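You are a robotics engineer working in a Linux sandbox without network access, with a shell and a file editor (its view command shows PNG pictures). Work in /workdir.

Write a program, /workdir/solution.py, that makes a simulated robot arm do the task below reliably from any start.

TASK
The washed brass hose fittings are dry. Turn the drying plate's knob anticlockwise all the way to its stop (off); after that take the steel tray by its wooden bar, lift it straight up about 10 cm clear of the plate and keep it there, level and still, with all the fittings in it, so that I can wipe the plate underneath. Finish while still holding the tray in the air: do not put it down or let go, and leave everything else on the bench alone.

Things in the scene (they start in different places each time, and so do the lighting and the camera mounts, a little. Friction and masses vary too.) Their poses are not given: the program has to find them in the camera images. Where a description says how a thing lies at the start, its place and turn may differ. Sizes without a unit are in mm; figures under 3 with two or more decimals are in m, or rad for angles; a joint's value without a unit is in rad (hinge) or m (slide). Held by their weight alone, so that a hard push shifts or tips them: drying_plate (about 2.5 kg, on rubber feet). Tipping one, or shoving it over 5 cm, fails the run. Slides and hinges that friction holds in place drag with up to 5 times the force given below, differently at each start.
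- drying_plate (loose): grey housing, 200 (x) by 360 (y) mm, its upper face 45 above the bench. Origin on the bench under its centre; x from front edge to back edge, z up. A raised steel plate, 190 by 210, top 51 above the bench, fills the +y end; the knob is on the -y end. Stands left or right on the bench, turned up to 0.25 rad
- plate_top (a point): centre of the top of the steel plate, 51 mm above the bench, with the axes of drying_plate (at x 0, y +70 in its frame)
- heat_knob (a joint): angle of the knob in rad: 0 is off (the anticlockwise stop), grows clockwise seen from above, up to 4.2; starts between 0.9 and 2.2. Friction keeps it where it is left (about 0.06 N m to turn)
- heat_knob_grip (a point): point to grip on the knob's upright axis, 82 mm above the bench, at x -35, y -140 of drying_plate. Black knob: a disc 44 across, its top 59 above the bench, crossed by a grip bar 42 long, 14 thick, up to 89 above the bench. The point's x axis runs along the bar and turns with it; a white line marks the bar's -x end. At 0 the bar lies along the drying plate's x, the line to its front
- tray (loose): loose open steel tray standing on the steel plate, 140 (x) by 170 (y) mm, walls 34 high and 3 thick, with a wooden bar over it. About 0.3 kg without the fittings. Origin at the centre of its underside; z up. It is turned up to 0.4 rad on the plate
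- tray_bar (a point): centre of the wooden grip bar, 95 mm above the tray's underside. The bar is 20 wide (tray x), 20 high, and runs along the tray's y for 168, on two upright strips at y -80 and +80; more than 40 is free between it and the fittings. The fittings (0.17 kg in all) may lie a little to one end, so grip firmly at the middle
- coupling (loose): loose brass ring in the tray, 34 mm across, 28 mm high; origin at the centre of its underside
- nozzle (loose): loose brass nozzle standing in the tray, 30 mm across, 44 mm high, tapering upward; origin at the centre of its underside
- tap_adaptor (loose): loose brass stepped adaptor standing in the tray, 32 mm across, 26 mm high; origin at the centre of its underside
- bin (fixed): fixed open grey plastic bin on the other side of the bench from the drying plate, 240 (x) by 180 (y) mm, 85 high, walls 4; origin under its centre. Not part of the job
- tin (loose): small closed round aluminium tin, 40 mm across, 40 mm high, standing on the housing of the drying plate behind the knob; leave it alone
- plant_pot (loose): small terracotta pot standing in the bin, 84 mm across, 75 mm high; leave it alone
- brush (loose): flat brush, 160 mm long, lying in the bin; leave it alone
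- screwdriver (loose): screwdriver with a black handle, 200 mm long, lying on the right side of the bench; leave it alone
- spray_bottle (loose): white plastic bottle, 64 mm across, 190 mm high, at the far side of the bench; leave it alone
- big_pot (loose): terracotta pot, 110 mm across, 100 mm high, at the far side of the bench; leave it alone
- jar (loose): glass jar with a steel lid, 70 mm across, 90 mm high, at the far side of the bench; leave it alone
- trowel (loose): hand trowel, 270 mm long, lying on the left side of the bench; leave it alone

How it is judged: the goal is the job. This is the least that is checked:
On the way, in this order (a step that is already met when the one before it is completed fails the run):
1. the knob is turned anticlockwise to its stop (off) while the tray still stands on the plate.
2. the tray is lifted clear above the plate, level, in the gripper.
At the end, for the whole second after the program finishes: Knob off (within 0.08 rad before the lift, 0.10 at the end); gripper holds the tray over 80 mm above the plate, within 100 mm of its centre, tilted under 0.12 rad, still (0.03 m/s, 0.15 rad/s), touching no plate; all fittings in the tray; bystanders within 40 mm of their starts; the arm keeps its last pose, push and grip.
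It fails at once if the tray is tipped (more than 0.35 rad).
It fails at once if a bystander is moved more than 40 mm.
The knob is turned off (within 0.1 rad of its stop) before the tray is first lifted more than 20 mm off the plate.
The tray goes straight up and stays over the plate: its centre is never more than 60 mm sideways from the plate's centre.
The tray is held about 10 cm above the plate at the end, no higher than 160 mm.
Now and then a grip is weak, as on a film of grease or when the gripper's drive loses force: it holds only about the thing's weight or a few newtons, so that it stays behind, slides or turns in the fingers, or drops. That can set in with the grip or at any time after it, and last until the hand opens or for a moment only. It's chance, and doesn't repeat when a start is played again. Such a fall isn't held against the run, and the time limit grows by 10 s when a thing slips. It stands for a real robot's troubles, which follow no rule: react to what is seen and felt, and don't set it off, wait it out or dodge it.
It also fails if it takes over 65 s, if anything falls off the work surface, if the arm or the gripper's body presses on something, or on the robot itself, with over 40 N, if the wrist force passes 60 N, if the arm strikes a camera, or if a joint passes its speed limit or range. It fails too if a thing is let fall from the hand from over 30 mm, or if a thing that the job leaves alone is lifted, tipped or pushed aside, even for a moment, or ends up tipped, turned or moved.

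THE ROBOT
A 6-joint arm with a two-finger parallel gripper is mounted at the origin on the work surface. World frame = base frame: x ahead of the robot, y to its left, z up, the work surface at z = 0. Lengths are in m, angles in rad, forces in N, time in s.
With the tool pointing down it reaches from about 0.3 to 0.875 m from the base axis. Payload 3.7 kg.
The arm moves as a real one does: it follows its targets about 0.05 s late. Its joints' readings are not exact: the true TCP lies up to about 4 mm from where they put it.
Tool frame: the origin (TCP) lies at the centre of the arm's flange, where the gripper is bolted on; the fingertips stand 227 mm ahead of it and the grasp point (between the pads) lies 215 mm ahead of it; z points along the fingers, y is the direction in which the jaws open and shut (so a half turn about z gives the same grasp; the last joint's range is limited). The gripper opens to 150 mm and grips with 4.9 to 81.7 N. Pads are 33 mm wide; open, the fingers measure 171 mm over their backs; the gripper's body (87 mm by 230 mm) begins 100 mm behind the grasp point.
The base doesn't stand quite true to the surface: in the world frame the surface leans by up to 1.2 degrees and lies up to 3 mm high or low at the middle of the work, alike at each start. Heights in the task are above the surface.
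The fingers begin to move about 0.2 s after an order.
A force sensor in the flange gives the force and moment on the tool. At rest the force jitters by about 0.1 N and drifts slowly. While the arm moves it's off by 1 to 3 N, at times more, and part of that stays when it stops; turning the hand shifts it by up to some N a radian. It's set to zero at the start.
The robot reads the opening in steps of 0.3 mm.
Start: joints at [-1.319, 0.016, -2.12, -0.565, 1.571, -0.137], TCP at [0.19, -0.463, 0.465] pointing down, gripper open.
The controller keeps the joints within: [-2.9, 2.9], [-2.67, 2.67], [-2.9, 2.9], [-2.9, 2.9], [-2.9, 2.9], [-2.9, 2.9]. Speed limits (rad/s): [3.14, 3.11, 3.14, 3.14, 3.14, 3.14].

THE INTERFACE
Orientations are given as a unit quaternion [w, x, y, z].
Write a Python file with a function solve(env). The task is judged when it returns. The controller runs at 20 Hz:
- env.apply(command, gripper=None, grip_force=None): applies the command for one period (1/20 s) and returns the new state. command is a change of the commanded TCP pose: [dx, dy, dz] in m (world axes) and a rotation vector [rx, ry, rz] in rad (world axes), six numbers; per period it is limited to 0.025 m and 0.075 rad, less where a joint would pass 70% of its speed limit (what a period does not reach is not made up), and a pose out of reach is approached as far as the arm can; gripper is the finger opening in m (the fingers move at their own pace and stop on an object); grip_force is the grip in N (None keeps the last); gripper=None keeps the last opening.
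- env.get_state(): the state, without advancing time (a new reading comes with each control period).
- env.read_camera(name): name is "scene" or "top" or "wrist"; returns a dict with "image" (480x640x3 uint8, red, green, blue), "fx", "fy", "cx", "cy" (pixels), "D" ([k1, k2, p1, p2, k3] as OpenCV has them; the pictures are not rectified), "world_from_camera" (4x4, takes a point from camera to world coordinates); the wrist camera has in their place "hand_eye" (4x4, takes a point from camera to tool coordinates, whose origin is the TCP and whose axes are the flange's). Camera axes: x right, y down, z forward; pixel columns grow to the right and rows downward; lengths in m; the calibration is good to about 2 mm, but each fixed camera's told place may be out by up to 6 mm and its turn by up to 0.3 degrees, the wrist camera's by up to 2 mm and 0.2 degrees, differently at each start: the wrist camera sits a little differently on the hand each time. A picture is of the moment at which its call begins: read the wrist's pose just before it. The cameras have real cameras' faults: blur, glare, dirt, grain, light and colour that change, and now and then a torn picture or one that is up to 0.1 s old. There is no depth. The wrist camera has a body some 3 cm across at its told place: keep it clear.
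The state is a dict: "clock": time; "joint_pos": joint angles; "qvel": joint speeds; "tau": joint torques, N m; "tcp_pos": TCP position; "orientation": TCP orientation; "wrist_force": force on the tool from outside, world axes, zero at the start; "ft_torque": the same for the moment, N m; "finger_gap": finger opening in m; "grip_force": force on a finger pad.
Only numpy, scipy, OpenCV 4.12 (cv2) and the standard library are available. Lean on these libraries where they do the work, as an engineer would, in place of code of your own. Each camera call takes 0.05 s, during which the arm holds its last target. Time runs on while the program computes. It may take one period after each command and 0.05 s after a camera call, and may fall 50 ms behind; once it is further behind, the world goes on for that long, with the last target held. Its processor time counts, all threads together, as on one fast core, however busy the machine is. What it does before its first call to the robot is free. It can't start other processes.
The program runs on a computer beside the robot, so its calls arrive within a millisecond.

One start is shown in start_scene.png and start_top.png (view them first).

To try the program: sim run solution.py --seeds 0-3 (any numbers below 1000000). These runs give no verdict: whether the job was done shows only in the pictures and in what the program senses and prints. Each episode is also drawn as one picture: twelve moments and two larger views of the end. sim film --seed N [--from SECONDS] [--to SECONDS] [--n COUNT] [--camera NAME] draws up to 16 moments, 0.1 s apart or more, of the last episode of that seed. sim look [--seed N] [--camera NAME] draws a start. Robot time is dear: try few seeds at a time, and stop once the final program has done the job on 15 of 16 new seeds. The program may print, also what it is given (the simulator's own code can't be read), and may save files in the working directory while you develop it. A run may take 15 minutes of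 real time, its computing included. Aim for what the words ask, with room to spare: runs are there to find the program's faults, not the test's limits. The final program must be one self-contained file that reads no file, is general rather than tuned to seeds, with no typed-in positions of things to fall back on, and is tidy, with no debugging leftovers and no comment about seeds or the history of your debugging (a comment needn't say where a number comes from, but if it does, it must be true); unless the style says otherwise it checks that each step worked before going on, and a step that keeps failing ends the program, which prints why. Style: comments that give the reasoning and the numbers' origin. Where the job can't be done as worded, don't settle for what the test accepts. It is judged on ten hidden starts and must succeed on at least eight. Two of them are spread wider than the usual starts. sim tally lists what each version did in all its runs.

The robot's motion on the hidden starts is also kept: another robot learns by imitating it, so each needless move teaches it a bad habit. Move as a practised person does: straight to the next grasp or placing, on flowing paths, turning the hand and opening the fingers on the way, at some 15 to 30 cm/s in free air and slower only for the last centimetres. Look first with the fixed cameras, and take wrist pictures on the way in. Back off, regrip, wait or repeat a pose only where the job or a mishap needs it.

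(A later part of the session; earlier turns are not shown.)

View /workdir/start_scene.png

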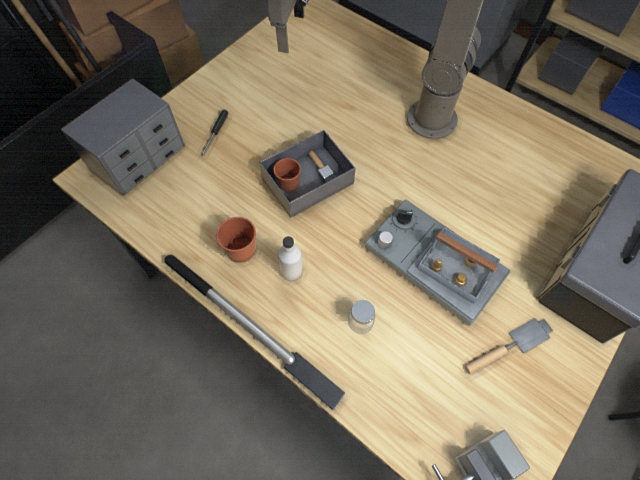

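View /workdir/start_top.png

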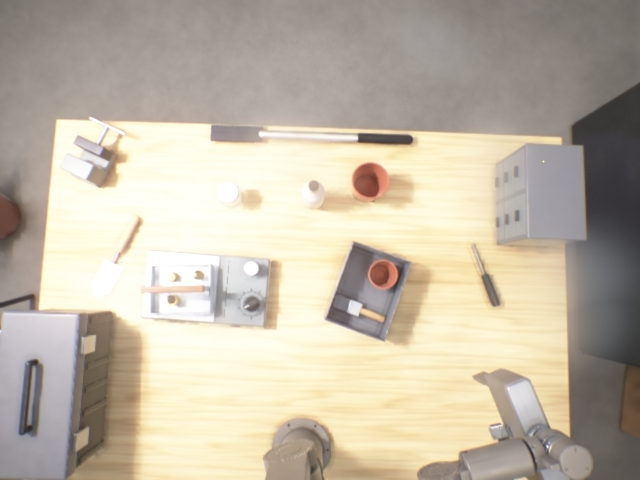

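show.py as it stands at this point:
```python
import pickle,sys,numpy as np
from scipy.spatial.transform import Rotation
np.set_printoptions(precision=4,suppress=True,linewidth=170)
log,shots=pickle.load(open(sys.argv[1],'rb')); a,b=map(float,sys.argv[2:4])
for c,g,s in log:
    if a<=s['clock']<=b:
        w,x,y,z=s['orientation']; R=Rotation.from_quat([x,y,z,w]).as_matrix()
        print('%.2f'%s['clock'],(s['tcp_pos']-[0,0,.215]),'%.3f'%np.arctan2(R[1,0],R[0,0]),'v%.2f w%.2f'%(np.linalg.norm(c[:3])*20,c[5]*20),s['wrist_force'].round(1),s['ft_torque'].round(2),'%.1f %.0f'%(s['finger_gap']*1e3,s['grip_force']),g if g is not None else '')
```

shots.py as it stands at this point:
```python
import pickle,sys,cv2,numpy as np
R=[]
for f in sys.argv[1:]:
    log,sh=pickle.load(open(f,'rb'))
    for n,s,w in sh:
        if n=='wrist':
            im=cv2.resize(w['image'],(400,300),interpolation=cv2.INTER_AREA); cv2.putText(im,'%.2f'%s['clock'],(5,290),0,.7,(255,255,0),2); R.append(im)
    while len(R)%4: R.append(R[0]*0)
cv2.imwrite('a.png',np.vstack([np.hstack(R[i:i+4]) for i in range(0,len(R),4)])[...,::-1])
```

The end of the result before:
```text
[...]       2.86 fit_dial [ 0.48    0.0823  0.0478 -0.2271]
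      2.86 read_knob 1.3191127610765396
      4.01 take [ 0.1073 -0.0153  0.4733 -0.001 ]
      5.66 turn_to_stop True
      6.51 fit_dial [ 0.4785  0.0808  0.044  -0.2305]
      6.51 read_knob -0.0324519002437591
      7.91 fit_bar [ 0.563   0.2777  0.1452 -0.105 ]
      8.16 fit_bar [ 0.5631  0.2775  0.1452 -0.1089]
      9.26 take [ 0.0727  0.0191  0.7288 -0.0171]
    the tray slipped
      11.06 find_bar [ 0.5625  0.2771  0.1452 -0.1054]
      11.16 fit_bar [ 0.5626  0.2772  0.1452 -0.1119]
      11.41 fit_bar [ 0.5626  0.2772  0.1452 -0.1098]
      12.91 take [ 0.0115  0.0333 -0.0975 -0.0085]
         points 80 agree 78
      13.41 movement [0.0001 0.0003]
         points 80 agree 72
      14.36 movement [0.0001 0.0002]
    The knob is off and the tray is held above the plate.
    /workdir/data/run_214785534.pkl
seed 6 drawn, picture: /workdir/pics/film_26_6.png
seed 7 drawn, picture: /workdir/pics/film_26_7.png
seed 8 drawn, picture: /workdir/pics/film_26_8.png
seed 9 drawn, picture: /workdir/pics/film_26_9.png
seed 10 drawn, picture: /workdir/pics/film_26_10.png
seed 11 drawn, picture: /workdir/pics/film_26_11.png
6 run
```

```bash
cd /workdir; python3 show.py data/run_214777732.pkl 3.5 6.4;python3 show.py data/run_214777732.pkl 9.2 10.6; echo; python3 show.py data/run_214768099.pkl 7.7 11.4; echo;  python3 show.py data/run_214785534.pkl 9.1 10.4; python3 shots.py data/run_214777732.pkl data/run_214768099.pkl
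```

View /workdir/a.png

```text
3.53 [ 0.5144 -0.0152  0.0814] -2.042 v0.00 w0.00 [ 1.   1.9 -0. ] [-0.03  0.03 -0.06] 40.0 0 
3.58 [ 0.5144 -0.0152  0.0814] -2.042 v0.00 w0.00 [ 1.1  1.7 -0.3] [-0.03  0.01 -0.06] 40.0 0 
3.63 [ 0.5144 -0.0152  0.0815] -2.042 v0.00 w0.00 [ 1.2  1.8 -0.3] [-0.04  0.03 -0.05] 36.3 0 
3.68 [ 0.5144 -0.0152  0.0815] -2.042 v0.00 w0.00 [ 1.2  1.7 -0.1] [-0.03  0.01 -0.05] 29.0 0 
3.73 [ 0.5144 -0.0152  0.0814] -2.042 v0.00 w0.00 [ 1.2  1.8 -0.3] [-0.03  0.02 -0.05] 20.7 0 
3.78 [ 0.5134 -0.0147  0.0807] -2.041 v0.00 w0.00 [-45.5  14.4  54.7] [ 2.88 11.05 -0.04] 14.0 35 
3.83 [ 0.5128 -0.0145  0.0811] -2.041 v0.03 w0.00 [-16.7   8.1  16.9] [ 1.55  4.25 -0.2 ] 14.0 35 
3.88 [ 0.5125 -0.0144  0.0814] -2.041 v0.01 w0.02 [ 2.2  6.  -9.8] [ 0.99 -0.85 -0.23] 14.0 35 
3.93 [ 0.5123 -0.0144  0.0815] -2.040 v0.00 w0.18 [  5.5   5.2 -14.3] [ 0.74 -1.51 -0.24] 14.0 35 
3.98 [ 0.5124 -0.0144  0.0815] -2.028 v0.01 w0.47 [  5.1   5.2 -11.6] [ 0.73 -1.3  -0.24] 14.0 35 
4.03 [ 0.5124 -0.0144  0.0813] -2.002 v0.01 w0.79 [-1.9  5.7 -1.2] [ 0.94  0.27 -0.22] 14.0 35 
4.08 [ 0.5124 -0.0144  0.0813] -1.961 v0.00 w1.07 [-7.3  6.9  5.5] [ 1.09  1.62 -0.23] 14.0 35 
4.13 [ 0.5124 -0.0143  0.0812] -1.906 v0.00 w1.24 [-8.8  6.8  6.7] [ 1.12  2.15 -0.22] 14.0 35 
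4.18 [ 0.5124 -0.0142  0.0812] -1.845 v0.01 w1.26 [-9.7  5.7  9.7] [ 1.07  2.31 -0.22] 14.0 35 
4.23 [ 0.5123 -0.0142  0.0813] -1.783 v0.01 w1.26 [-8.   6.1  5.4] [ 0.92  1.66 -0.22] 14.0 35 
4.28 [ 0.5121 -0.0141  0.0813] -1.720 v0.00 w1.26 [-3.7  5.  -1.5] [ 0.72  0.54 -0.23] 14.0 35 
4.33 [ 0.512  -0.0141  0.0814] -1.657 v0.00 w1.26 [-3.2  4.3 -1.6] [ 0.71  0.34 -0.2 ] 14.0 35 
4.38 [ 0.512  -0.0141  0.0813] -1.594 v0.00 w1.26 [-4.9  3.6 -0.4] [ 0.75  0.85 -0.18] 14.0 35 
4.43 [ 0.5119 -0.0141  0.0813] -1.531 v0.00 w1.26 [-6.1  3.4  2.1] [ 0.74  1.16 -0.2 ] 14.0 35 
4.48 [ 0.5119 -0.014   0.0813] -1.468 v0.00 w1.26 [-7.   3.6  3.4] [ 0.72  1.33 -0.21] 14.0 35 
4.53 [ 0.5118 -0.014   0.0813] -1.406 v0.00 w1.26 [-6.5  2.8  1.7] [ 0.62  1.02 -0.18] 14.0 35 
4.58 [ 0.5117 -0.014   0.0813] -1.343 v0.00 w1.26 [-4.8  2.2  0.3] [ 0.54  0.72 -0.18] 14.0 35 
4.63 [ 0.5116 -0.014   0.0813] -1.280 v0.00 w1.26 [-5.6  2.6  0.3] [ 0.5   0.76 -0.18] 14.0 35 
4.68 [ 0.5116 -0.014   0.0813] -1.217 v0.00 w1.26 [-6.3  1.9  1.2] [ 0.5   0.98 -0.15] 14.0 35 
4.73 [ 0.5115 -0.014   0.0813] -1.154 v0.00 w1.26 [-6.1  1.6  1.2] [ 0.47  1.   -0.16] 14.0 35 
4.78 [ 0.5115 -0.014   0.0813] -1.091 v0.00 w1.26 [-6.6  2.1  0.9] [ 0.39  0.92 -0.16] 14.0 35 
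4.83 [ 0.5114 -0.014   0.0813] -1.028 v0.00 w1.26 [-4.8  1.2  2.6] [ 0.34  0.9  -0.15] 14.0 35 
4.88 [ 0.5114 -0.014   0.0813] -0.965 v0.00 w1.26 [-6.1  1.7  1.2] [ 0.27  0.84 -0.15] 14.0 35 
4.93 [ 0.5113 -0.014   0.0813] -0.903 v0.00 w1.26 [-4.7  1.1  1.2] [ 0.2   0.79 -0.16] 14.0 35 
4.98 [ 0.5113 -0.014   0.0813] -0.840 v0.00 w1.26 [-5.8  0.8  0.5] [ 0.14  0.84 -0.15] 14.0 35 
5.03 [ 0.5112 -0.014   0.0813] -0.777 v0.00 w1.26 [-6.3 -1.7  1.2] [ 0.08  0.87 -0.14] 14.0 35 
5.08 [ 0.5111 -0.014   0.0813] -0.714 v0.00 w1.26 [-5.1 -1.1  0.7] [-0.    0.85 -0.13] 14.0 35 
5.13 [ 0.5111 -0.014   0.0813] -0.651 v0.00 w1.26 [-5.9 -1.8  0.7] [-0.09  0.83 -0.12] 14.0 35 
5.18 [ 0.511  -0.014   0.0813] -0.588 v0.00 w1.26 [-5.6 -1.  -0.4] [-0.17  0.74 -0.14] 14.0 35 
5.23 [ 0.511  -0.014   0.0813] -0.525 v0.00 w1.26 [-5.1 -2.8  0.4] [-0.25  0.75 -0.11] 14.0 35 
5.28 [ 0.511  -0.0141  0.0813] -0.462 v0.00 w1.24 [-5.  -3.4  0.4] [-0.34  0.73 -0.11] 14.0 35 
5.33 [ 0.5109 -0.0141  0.0813] -0.402 v0.00 w1.07 [-3.6 -3.6  0.3] [-0.43  0.7  -0.11] 14.0 35 
5.38 [ 0.5109 -0.0141  0.0813] -0.350 v0.00 w0.85 [-3.6 -3.8 -0.9] [-0.48  0.62 -0.1 ] 14.0 35 
5.43 [ 0.5109 -0.0141  0.0813] -0.310 v0.00 w0.59 [-3.1 -3.1 -0.9] [-0.57  0.59 -0.11] 14.0 35 
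5.48 [ 0.5109 -0.0141  0.0813] -0.282 v0.00 w0.37 [-3.8 -3.9 -0.3] [-0.6   0.56 -0.1 ] 14.0 35 
5.53 [ 0.5109 -0.0141  0.0813] -0.263 v0.00 w0.27 [-3.9 -4.2 -0.8] [-0.62  0.53 -0.11] 14.0 35 
5.58 [ 0.5109 -0.0141  0.0813] -0.249 v0.00 w0.25 [-4.2 -4.2 -0.8] [-0.67  0.55 -0.11] 14.0 35 
5.63 [ 0.5109 -0.0141  0.0813] -0.236 v0.00 w0.25 [-4.4 -5.  -0.9] [-0.74  0.56 -0.1 ] 14.0 35 
5.68 [ 0.5108 -0.0141  0.0814] -0.224 v0.00 w0.25 [-4.2 -5.4 -2. ] [-0.83  0.54 -0.12] 14.0 35 
5.73 [ 0.5108 -0.0141  0.0814] -0.211 v0.00 w0.25 [-3.8 -5.8 -2.5] [-0.91  0.48 -0.09] 14.0 35 
5.78 [ 0.5108 -0.0141  0.0814] -0.198 v0.00 w0.25 [-3.9 -6.  -2.4] [-1.01  0.49 -0.1 ] 14.0 35 
5.83 [ 0.5108 -0.0141  0.0814] -0.186 v0.00 w0.25 [-3.6 -6.6 -2.9] [-1.08  0.5  -0.1 ] 14.0 35 
5.88 [ 0.5108 -0.0141  0.0813] -0.173 v0.00 w0.25 [-3.4 -5.5 -3.2] [-1.    0.5  -0.21] 14.0 35 
5.93 [ 0.5108 -0.0142  0.0813] -0.162 v0.00 w0.25 [-3.3 -4.3 -1.8] [-0.78  0.7  -0.62] 14.0 35 
5.98 [ 0.5108 -0.0142  0.0813] -0.153 v0.00 w0.00 [-3.5 -4.3 -1.2] [-0.7   0.8  -0.85] 14.0 35 0.066
6.03 [ 0.5108 -0.0143  0.0813] -0.152 v0.00 w0.00 [-3.3 -4.4 -1.4] [-0.69  0.77 -0.87] 14.0 35 
6.08 [ 0.5108 -0.0143  0.0813] -0.152 v0.00 w0.00 [-3.4 -4.4 -1.5] [-0.69  0.77 -0.86] 14.0 35 
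6.13 [ 0.5108 -0.0143  0.0813] -0.152 v0.00 w0.00 [-3.3 -4.6 -1.4] [-0.68  0.78 -0.88] 14.0 35 
6.18 [ 0.5109 -0.0141  0.0816] -0.149 v0.00 w0.00 [ 0.3 -2.5 -0.1] [0.07 0.02 0.08] 17.7 0 
6.23 [ 0.5109 -0.0141  0.0818] -0.148 v0.00 w0.00 [-0.  -1.7 -0.2] [ 0.06 -0.    0.05] 25.0 0 
6.28 [ 0.5109 -0.0141  0.0819] -0.148 v0.00 w0.00 [ 0.3 -1.7 -0.6] [ 0.05 -0.01  0.06] 33.2 0 
6.33 [ 0.5109 -0.0141  0.0823] -0.148 v0.03 w0.00 [ 0.4 -1.7 -0.6] [ 0.06 -0.03  0.05] 41.8 0 
6.38 [ 0.5109 -0.0141  0.0835] -0.149 v0.08 w0.00 [ 0.2 -1.5 -1.2] [ 0.05 -0.03  0.04] 50.6 0 
9.23 [0.5951 0.1942 0.1301] -1.688 v0.01 w0.00 [ 0.   0.1 -0.2] [-0.01 -0.01  0.  ] 46.1 0 
9.28 [0.5951 0.1942 0.1302] -1.688 v0.00 w0.00 [-0.2  0.8 -0.7] [-0.03 -0.02 -0.  ] 46.1 0 
9.33 [0.5951 0.1942 0.1302] -1.688 v0.00 w0.00 [-0.1  0.4 -1. ] [-0.02 -0.02  0.  ] 46.1 0 
9.38 [0.5951 0.1942 0.1302] -1.688 v0.00 w0.00 [-0.   0.5 -1. ] [-0.02 -0.03 -0.01] 42.1 0 
9.43 [0.5951 0.1943 0.1302] -1.688 v0.00 w0.00 [-0.2  0.6 -1. ] [-0.02 -0.02 -0.01] 35.1 0 
9.48 [0.5951 0.1943 0.1302] -1.688 v0.00 w0.00 [-0.   0.6 -1.1] [-0.02 -0.04 -0.02] 26.8 0 
9.53 [0.5951 0.1942 0.1302] -1.688 v0.00 w0.00 [-0.1 -0.2 -0.5] [-0.21 -0.31 -0.05] 19.2 71 
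9.58 [0.5951 0.1942 0.1303] -1.688 v0.00 w0.00 [-0.7  1.1 -0.6] [ 0.   -0.26 -0.03] 18.9 70 
9.68 [0.5951 0.1942 0.1302] -1.688 v0.00 w0.00 [-0.4  1.  -0.5] [ 0.01 -0.28 -0.03] 18.9 70 
9.73 [0.5951 0.1942 0.1302] -1.688 v0.01 w0.00 [-0.7  1.1 -0.5] [ 0.01 -0.27 -0.04] 18.9 70 
9.78 [0.595  0.1942 0.1303] -1.688 v0.03 w0.00 [ 0.7  0.5 -1.8] [ 0.02 -0.67  0.01] 18.9 70 
9.83 [0.5947 0.1941 0.1307] -1.688 v0.06 w0.00 [ 0.   1.2 -4.1] [ 0.1  -0.28 -0.02] 18.9 70 
9.88 [0.5943 0.194  0.1321] -1.688 v0.09 w0.00 [ 0.   0.3 -6.1] [-0.14 -0.38  0.03] 18.9 70 
9.93 [0.5941 0.194  0.1357] -1.688 v0.11 w0.00 [-0.4  0.1 -6.8] [-0.11  0.05 -0.03] 19.2 66 
9.98 [0.5942 0.194  0.1417] -1.688 v0.13 w0.00 [-0.6  0.6 -6.7] [-0.02 -0.   -0.01] 19.2 66 
10.03 [0.5944 0.1941 0.1491] -1.688 v0.14 w0.00 [-0.5  1.  -6.1] [-0.02 -0.04 -0.02] 19.2 66 
10.13 [0.5949 0.1942 0.1616] -1.688 v0.14 w0.00 [ 2.1  1.3 -4.5] [ 0.05 -0.42 -0.03] 19.2 66 
10.18 [0.5947 0.1941 0.165 ] -1.688 v0.14 w0.00 [-0.9  0.9 -7. ] [-0.03  0.12 -0.02] 19.2 66 
10.23 [0.5944 0.1941 0.1707] -1.688 v0.14 w0.00 [-0.6  0.4 -6.2] [-0.04  0.15 -0.05] 19.2 66 
10.28 [0.5945 0.1941 0.1782] -1.688 v0.14 w0.00 [-0.6  1.  -5.2] [-0.03  0.01 -0.04] 19.2 66 
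10.33 [0.5946 0.1941 0.1862] -1.688 v0.14 w0.00 [ 0.2  0.2 -5.7] [-0.02 -0.04 -0.02] 19.2 66 
10.38 [0.5947 0.1941 0.1938] -1.688 v0.14 w0.00 [ 0.8  1.1 -5.1] [-0.01 -0.03 -0.03] 19.2 66 
10.43 [0.5947 0.1941 0.2012] -1.688 v0.14 w0.00 [ 0.5  0.2 -5.7] [-0.02 -0.02 -0.02] 19.2 66 
10.48 [0.5947 0.1941 0.2082] -1.688 v0.13 w0.00 [ 0.7  0.1 -5.6] [-0.01 -0.01 -0.02] 19.2 66 
10.53 [0.5947 0.1941 0.2149] -1.688 v0.11 w0.00 [ 0.5  0.4 -5.8] [-0.03  0.   -0.03] 19.2 66 
10.58 [0.5947 0.1941 0.2208] -1.688 v0.09 w0.00 [ 0.7  0.9 -4.8] [-0.02  0.01 -0.04] 19.2 66 

7.70 [ 0.4506 -0.1426  0.1335] 1.237 v0.00 w0.00 [-5.2 -0.5  0.9] [0.03 0.12 0.07] 42.1 0 
7.75 [ 0.4506 -0.1426  0.1337] 1.237 v0.00 w0.00 [-5.1 -0.4  0.5] [0.03 0.12 0.06] 35.1 0 
7.80 [ 0.4506 -0.1426  0.1338] 1.237 v0.00 w0.00 [-5.  -0.4  1. ] [0.03 0.14 0.06] 26.8 0 
7.85 [ 0.4505 -0.1426  0.1339] 1.237 v0.00 w0.00 [-3.  -1.9 -2.2] [-0.28 -0.18  0.11] 19.5 70 
7.90 [ 0.4505 -0.1426  0.1338] 1.237 v0.00 w0.00 [-4.4 -1.4  0.1] [-0.18 -0.04  0.07] 19.5 70 
8.00 [ 0.4505 -0.1426  0.1338] 1.237 v0.00 w0.00 [-4.5 -1.5  0.3] [-0.16 -0.04  0.08] 19.5 70 
8.05 [ 0.4505 -0.1426  0.1339] 1.237 v0.01 w0.00 [-4.6 -1.1 -3. ] [-0.09  0.02  0.05] 19.5 39 
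8.10 [ 0.4503 -0.1425  0.1342] 1.237 v0.03 w0.00 [-4.2 -0.7 -1.2] [-0.07 -0.14  0.07] 19.8 11 
8.15 [ 0.4501 -0.1424  0.1351] 1.237 v0.00 w0.00 [-5.4 -0.8 -1.1] [-0.02  0.03  0.08] 19.8 9 
8.20 [ 0.45   -0.1424  0.1359] 1.237 v0.00 w0.00 [-6.3 -0.8 -1.1] [0.05 0.28 0.07] 19.8 9 
8.25 [ 0.45   -0.1424  0.136 ] 1.237 v0.00 w0.00 [-5.1 -1.6 -4.6] [-0.07  0.01  0.07] 19.5 70 
8.30 [ 0.45   -0.1423  0.136 ] 1.237 v0.00 w0.00 [-5.6 -1.4 -3.7] [-0.04  0.09  0.06] 19.5 70 
8.35 [ 0.45   -0.1424  0.1359] 1.237 v0.01 w0.00 [-6.5 -0.7  1.5] [0.16 0.45 0.08] 19.5 70 
8.40 [ 0.4502 -0.1424  0.1359] 1.237 v0.01 w0.00 [-7.2 -0.5  2.7] [0.16 0.54 0.07] 19.5 70 
8.45 [ 0.4504 -0.1424  0.1359] 1.237 v0.01 w0.00 [-7.6 -0.1  6.5] [0.26 0.77 0.07] 19.5 70 
8.50 [ 0.4506 -0.1425  0.1359] 1.237 v0.01 w0.00 [-8.4 -0.1 10.1] [0.36 0.99 0.07] 19.5 70 
8.55 [ 0.4507 -0.1425  0.1359] 1.237 v0.00 w0.00 [-8.4  0.  12.6] [0.41 1.09 0.08] 19.5 70 0.066
8.60 [ 0.4508 -0.1425  0.1359] 1.237 v0.00 w0.00 [-8.7 -0.3 12.2] [0.38 1.12 0.07] 19.5 70 
8.65 [ 0.4508 -0.1425  0.1359] 1.237 v0.00 w0.00 [-8.7 -0.1 12.1] [0.38 1.11 0.07] 19.5 70 
8.70 [ 0.4508 -0.1425  0.1359] 1.237 v0.00 w0.00 [-8.7 -0.2 12.2] [0.38 1.11 0.06] 19.5 70 
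8.75 [ 0.4507 -0.1425  0.1356] 1.237 v0.00 w0.00 [-4.4 -1.5  0.9] [-0.02  0.04  0.06] 23.5 0 
8.80 [ 0.4507 -0.1425  0.1354] 1.237 v0.00 w0.00 [-4.8 -1.3  0.2] [-0.01  0.09  0.07] 30.5 0 
8.85 [ 0.4507 -0.1425  0.1352] 1.237 v0.00 w0.00 [-4.7 -1.  -0.2] [-0.01  0.09  0.07] 38.7 0 
8.90 [ 0.4506 -0.1425  0.1348] 1.238 v0.04 w0.00 [-4.8 -1.3 -0.6] [-0.03  0.08  0.06] 47.3 0 
8.95 [ 0.4502 -0.1423  0.135 ] 1.238 v0.10 w0.00 [-4.8 -0.7 -1.3] [0.01 0.1  0.06] 56.1 0 
9.00 [ 0.45   -0.1422  0.1383] 1.238 v0.17 w0.00 [-5.   0.3 -2.7] [0.03 0.12 0.07] 62.5 0 
9.05 [ 0.4499 -0.1421  0.146 ] 1.238 v0.24 w0.00 [-4.9 -0.5 -3.3] [0.01 0.11 0.06] 64.7 0 
9.10 [ 0.45   -0.1422  0.1579] 1.238 v0.27 w0.00 [-4.6 -0.5 -3.5] [0.01 0.11 0.07] 65.6 0 
9.15 [ 0.4502 -0.1423  0.1728] 1.238 v0.28 w0.00 [-4.  -0.5 -1.3] [0.02 0.11 0.07] 65.9 0 
9.20 [ 0.4503 -0.1423  0.1886] 1.238 v0.28 w0.00 [-4.4 -0.9 -1.1] [-0.    0.1   0.07] 65.9 0 
9.25 [ 0.4503 -0.1423  0.2039] 1.238 v0.28 w0.00 [-5.4 -0.1 -1.2] [0.01 0.1  0.07] 65.9 0 
9.30 [ 0.4503 -0.1423  0.2183] 1.238 v0.27 w0.00 [-5.2 -0.7 -0.2] [-0.    0.11  0.08] 65.9 0 
9.35 [ 0.4503 -0.1423  0.2321] 1.238 v0.24 w0.00 [-5.2 -0.8 -0.2] [0.   0.13 0.08] 65.9 0 
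9.40 [ 0.4503 -0.1423  0.2446] 1.238 v0.17 w0.00 [-5.3 -0.2  1.2] [0.03 0.12 0.06] 65.9 0 
9.45 [ 0.4504 -0.1423  0.2543] 1.238 v0.10 w0.00 [-6.3 -0.9  2.2] [0.02 0.13 0.07] 65.9 0 
9.55 [ 0.4506 -0.1424  0.2605] 1.238 v0.04 w-0.00 [-4.5 -0.1  0.6] [-0.02  0.05  0.06] 65.9 0 
9.65 [ 0.4503 -0.1422  0.2584] 1.238 v0.00 w0.00 [-5.2 -0.7  1. ] [0.02 0.12 0.07] 65.9 0 
9.70 [ 0.4503 -0.1422  0.2574] 1.238 v0.02 w0.01 [-5.  -1.1  1. ] [0.02 0.12 0.06] 65.9 0 
9.75 [ 0.4504 -0.1423  0.2563] 1.238 v0.03 w0.01 [-5.4 -0.9  0.6] [0.02 0.13 0.07] 65.9 0 
9.80 [ 0.4505 -0.1423  0.2548] 1.239 v0.04 w0.02 [-5.2 -0.9  0.6] [0.01 0.12 0.07] 65.9 0 
9.90 [ 0.4505 -0.1423  0.2515] 1.240 v0.05 w0.02 [-5.  -0.8  0.3] [0.03 0.14 0.07] 65.9 0 0.046
9.95 [ 0.4507 -0.1424  0.2503] 1.240 v0.07 w0.01 [-4.6 -0.8  1.9] [0.03 0.11 0.07] 65.9 0 
10.00 [ 0.4508 -0.1425  0.2475] 1.241 v0.11 w0.00 [-4.6 -0.1  1.9] [0.02 0.1  0.07] 65.9 0 
10.05 [ 0.4509 -0.1425  0.2424] 1.241 v0.15 w-0.00 [-4.9 -0.6  1.5] [0.03 0.11 0.07] 65.9 0 
10.10 [ 0.4509 -0.1425  0.235 ] 1.241 v0.19 w-0.00 [-5.8 -0.4  1.1] [0.02 0.14 0.08] 62.2 0 
10.15 [ 0.4509 -0.1425  0.2253] 1.241 v0.22 w-0.00 [-5.3 -1.3  0.4] [0.01 0.12 0.06] 55.2 0 
10.20 [ 0.4507 -0.1424  0.214 ] 1.241 v0.22 w-0.00 [-5.3 -1.1 -0.5] [0.   0.1  0.06] 49.1 0 
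10.25 [ 0.4506 -0.1423  0.2022] 1.241 v0.20 w-0.00 [-5.4 -0.3 -0.2] [0.02 0.14 0.07] 47.3 0 
10.30 [ 0.4504 -0.1423  0.1912] 1.241 v0.16 w-0.00 [-5.3  0.  -0.4] [0.03 0.14 0.07] 46.4 0 
10.35 [ 0.4503 -0.1422  0.182 ] 1.241 v0.12 w-0.00 [-5.6 -0.3 -2. ] [0.02 0.12 0.06] 46.1 0 
10.40 [ 0.4503 -0.1422  0.1752] 1.241 v0.09 w-0.00 [-5.9 -1.3 -0.2] [0.03 0.14 0.07] 46.1 0 
10.45 [ 0.4504 -0.1423  0.1706] 1.241 v0.07 w-0.00 [-4.9  0.1 -0.2] [0.04 0.12 0.06] 46.1 0 
10.50 [ 0.4506 -0.1423  0.1677] 1.241 v0.07 w0.00 [-5.  -0.7  0.4] [0.03 0.11 0.06] 46.1 0 
10.55 [ 0.4507 -0.1424  0.1652] 1.241 v0.08 w0.00 [-5.3 -1.   1. ] [0.01 0.1  0.07] 46.1 0 
10.60 [ 0.4508 -0.1425  0.1622] 1.241 v0.09 w0.00 [-5. -1.  1.] [0.01 0.11 0.06] 46.1 0 
10.65 [ 0.4508 -0.1425  0.1583] 1.241 v0.10 w0.00 [-5.5 -0.4  1.8] [0.01 0.12 0.07] 46.1 0 
10.70 [ 0.4508 -0.1424  0.1534] 1.241 v0.10 w0.00 [-5.9 -0.8  0.6] [0.01 0.12 0.06] 46.1 0 
10.75 [ 0.4507 -0.1424  0.1481] 1.241 v0.09 w0.00 [-6.  -1.   0.3] [0.01 0.13 0.08] 46.1 0 
10.80 [ 0.4506 -0.1424  0.143 ] 1.241 v0.08 w0.00 [-5.9 -0.5  0.2] [0.03 0.12 0.07] 46.1 0 
10.85 [ 0.4506 -0.1424  0.1388] 1.241 v0.06 w0.00 [-5.3 -0.4  0.3] [0.01 0.11 0.06] 46.1 0 
10.90 [ 0.4506 -0.1423  0.1357] 1.241 v0.04 w0.00 [-4.7 -0.3  0.3] [0.04 0.11 0.06] 46.1 0 
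10.95 [ 0.4506 -0.1424  0.1338] 1.241 v0.02 w0.00 [-4.7 -0.3 -0.3] [0.03 0.11 0.06] 46.1 0 0.0
11.00 [ 0.4507 -0.1424  0.1329] 1.241 v0.01 w0.00 [-4.3  0.3 -0.5] [0.03 0.09 0.06] 46.1 0 
11.05 [ 0.4508 -0.1425  0.1328] 1.241 v0.00 w0.00 [-4.8  0.1 -0.2] [0.02 0.11 0.06] 46.1 0 
11.10 [ 0.4508 -0.1425  0.133 ] 1.241 v0.00 w0.00 [-4.8 -0.1  0.1] [0.03 0.1  0.07] 46.1 0 
11.15 [ 0.4508 -0.1425  0.133 ] 1.241 v0.00 w0.00 [-4.9 -0.3  0.4] [0.01 0.11 0.07] 42.1 0 
11.20 [ 0.4508 -0.1425  0.1331] 1.241 v0.00 w0.00 [-4.9 -0.3  0.4] [0.03 0.11 0.06] 35.1 0 
11.25 [ 0.4508 -0.1424  0.1332] 1.241 v0.00 w0.00 [-5.1 -0.3  0.2] [0.02 0.12 0.05] 26.8 0 
11.30 [ 0.4507 -0.1424  0.1334] 1.241 v0.00 w0.00 [-6.2 -1.1  2.4] [-0.18  0.15  0.1 ] 19.5 70 
11.35 [ 0.4508 -0.1424  0.1334] 1.241 v0.00 w0.00 [-4.9 -0.9 -2.5] [-0.05  0.06  0.06] 19.5 70 

9.11 [0.5632 0.2776 0.1313] -1.679 v0.00 w0.00 [-1.3 -0.2  0.6] [ 0.   -0.   -0.02] 35.1 0 
9.16 [0.5631 0.2776 0.1312] -1.679 v0.00 w0.00 [-1.1 -0.4  0.6] [-0.   -0.01 -0.01] 26.8 0 
9.21 [0.5631 0.2776 0.1312] -1.679 v0.00 w0.00 [-1.   0.4  1.4] [ 0.29 -0.21 -0.08] 19.2 70 
9.26 [0.5631 0.2776 0.1312] -1.679 v0.00 w0.00 [-2.  -0.1  2. ] [-0.03 -0.07 -0.04] 19.2 70 
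9.36 [0.5631 0.2776 0.1312] -1.679 v0.00 w0.00 [-1.9 -0.1  1.9] [-0.03 -0.1  -0.04] 19.2 70 
9.41 [0.5631 0.2776 0.1312] -1.679 v0.01 w0.00 [-0.5 -0.  -0.3] [-0.01 -0.2   0.01] 19.5 29 
9.46 [0.563  0.2775 0.1312] -1.679 v0.03 w0.00 [-0.4  0.3 -0.5] [ 0.06 -0.2  -0.01] 19.8 11 
9.51 [0.5627 0.2774 0.1316] -1.679 v0.00 w0.00 [-0.9 -0.1 -1.1] [ 0.   -0.11 -0.01] 19.8 10 
9.56 [0.5627 0.2774 0.1322] -1.679 v0.00 w0.00 [-1.9  0.1 -1. ] [ 0.02  0.15 -0.03] 19.8 10 
9.61 [0.5627 0.2774 0.1324] -1.679 v0.00 w0.00 [-1.8  0.1 -0.3] [ 0.01  0.15 -0.01] 19.8 10 
9.66 [0.5627 0.2774 0.1324] -1.679 v0.00 w0.00 [-1.6  0.1 -0.5] [ 0.01  0.14 -0.01] 19.8 10 
9.71 [0.5627 0.2774 0.1324] -1.679 v0.01 w0.00 [-1.7  0.1 -0.6] [ 0.01  0.14 -0.02] 19.8 10 
9.76 [0.5627 0.2774 0.1323] -1.679 v0.01 w0.00 [-1.9  0.5 -0.6] [ 0.09  0.15 -0.01] 19.8 10 
9.81 [0.5628 0.2774 0.1323] -1.679 v0.01 w0.00 [-1.7 -0.2  0.3] [-0.03  0.19 -0.02] 19.8 10 
9.86 [0.5629 0.2773 0.1323] -1.680 v0.01 w0.00 [-2.6  0.3  1.6] [-0.02  0.21 -0.01] 19.8 10 
9.91 [0.563  0.2774 0.1321] -1.680 v0.00 w0.00 [-2.9  0.1  1.6] [ 0.02  0.22 -0.03] 19.8 10 
9.96 [0.5631 0.2774 0.1318] -1.680 v0.00 w0.00 [-3.   0.3  1.6] [ 0.03  0.23 -0.03] 19.8 10 
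10.01 [0.5632 0.2774 0.1315] -1.680 v0.00 w0.00 [-3.1  0.6  1.5] [ 0.02  0.23 -0.02] 19.8 10 
10.06 [0.5632 0.2774 0.1314] -1.680 v0.00 w0.00 [-3.   0.6  1.6] [ 0.02  0.24 -0.03] 19.8 10 
10.11 [0.5632 0.2774 0.1313] -1.680 v0.00 w0.00 [-3.   0.7  1.6] [ 0.03  0.23 -0.02] 19.8 10 0.066
10.16 [0.5633 0.2774 0.1312] -1.680 v0.00 w0.00 [-3.   0.5  1.9] [ 0.02  0.23 -0.02] 19.8 10 
10.21 [0.5633 0.2774 0.1312] -1.680 v0.00 w0.00 [-2.7  0.3  1.9] [ 0.03  0.23 -0.03] 19.8 10 
10.26 [0.5633 0.2774 0.1312] -1.680 v0.00 w0.00 [-2.8  0.6  2. ] [ 0.01  0.23 -0.02] 19.8 10 
10.31 [0.5633 0.2774 0.1312] -1.680 v0.00 w0.00 [-1.6  0.5  1.1] [-0.01 -0.01 -0.02] 23.8 0 
10.36 [0.5633 0.2773 0.1311] -1.680 v0.00 w0.00 [-1.4  0.5  1.3] [-0.02 -0.   -0.01] 30.8 0
```

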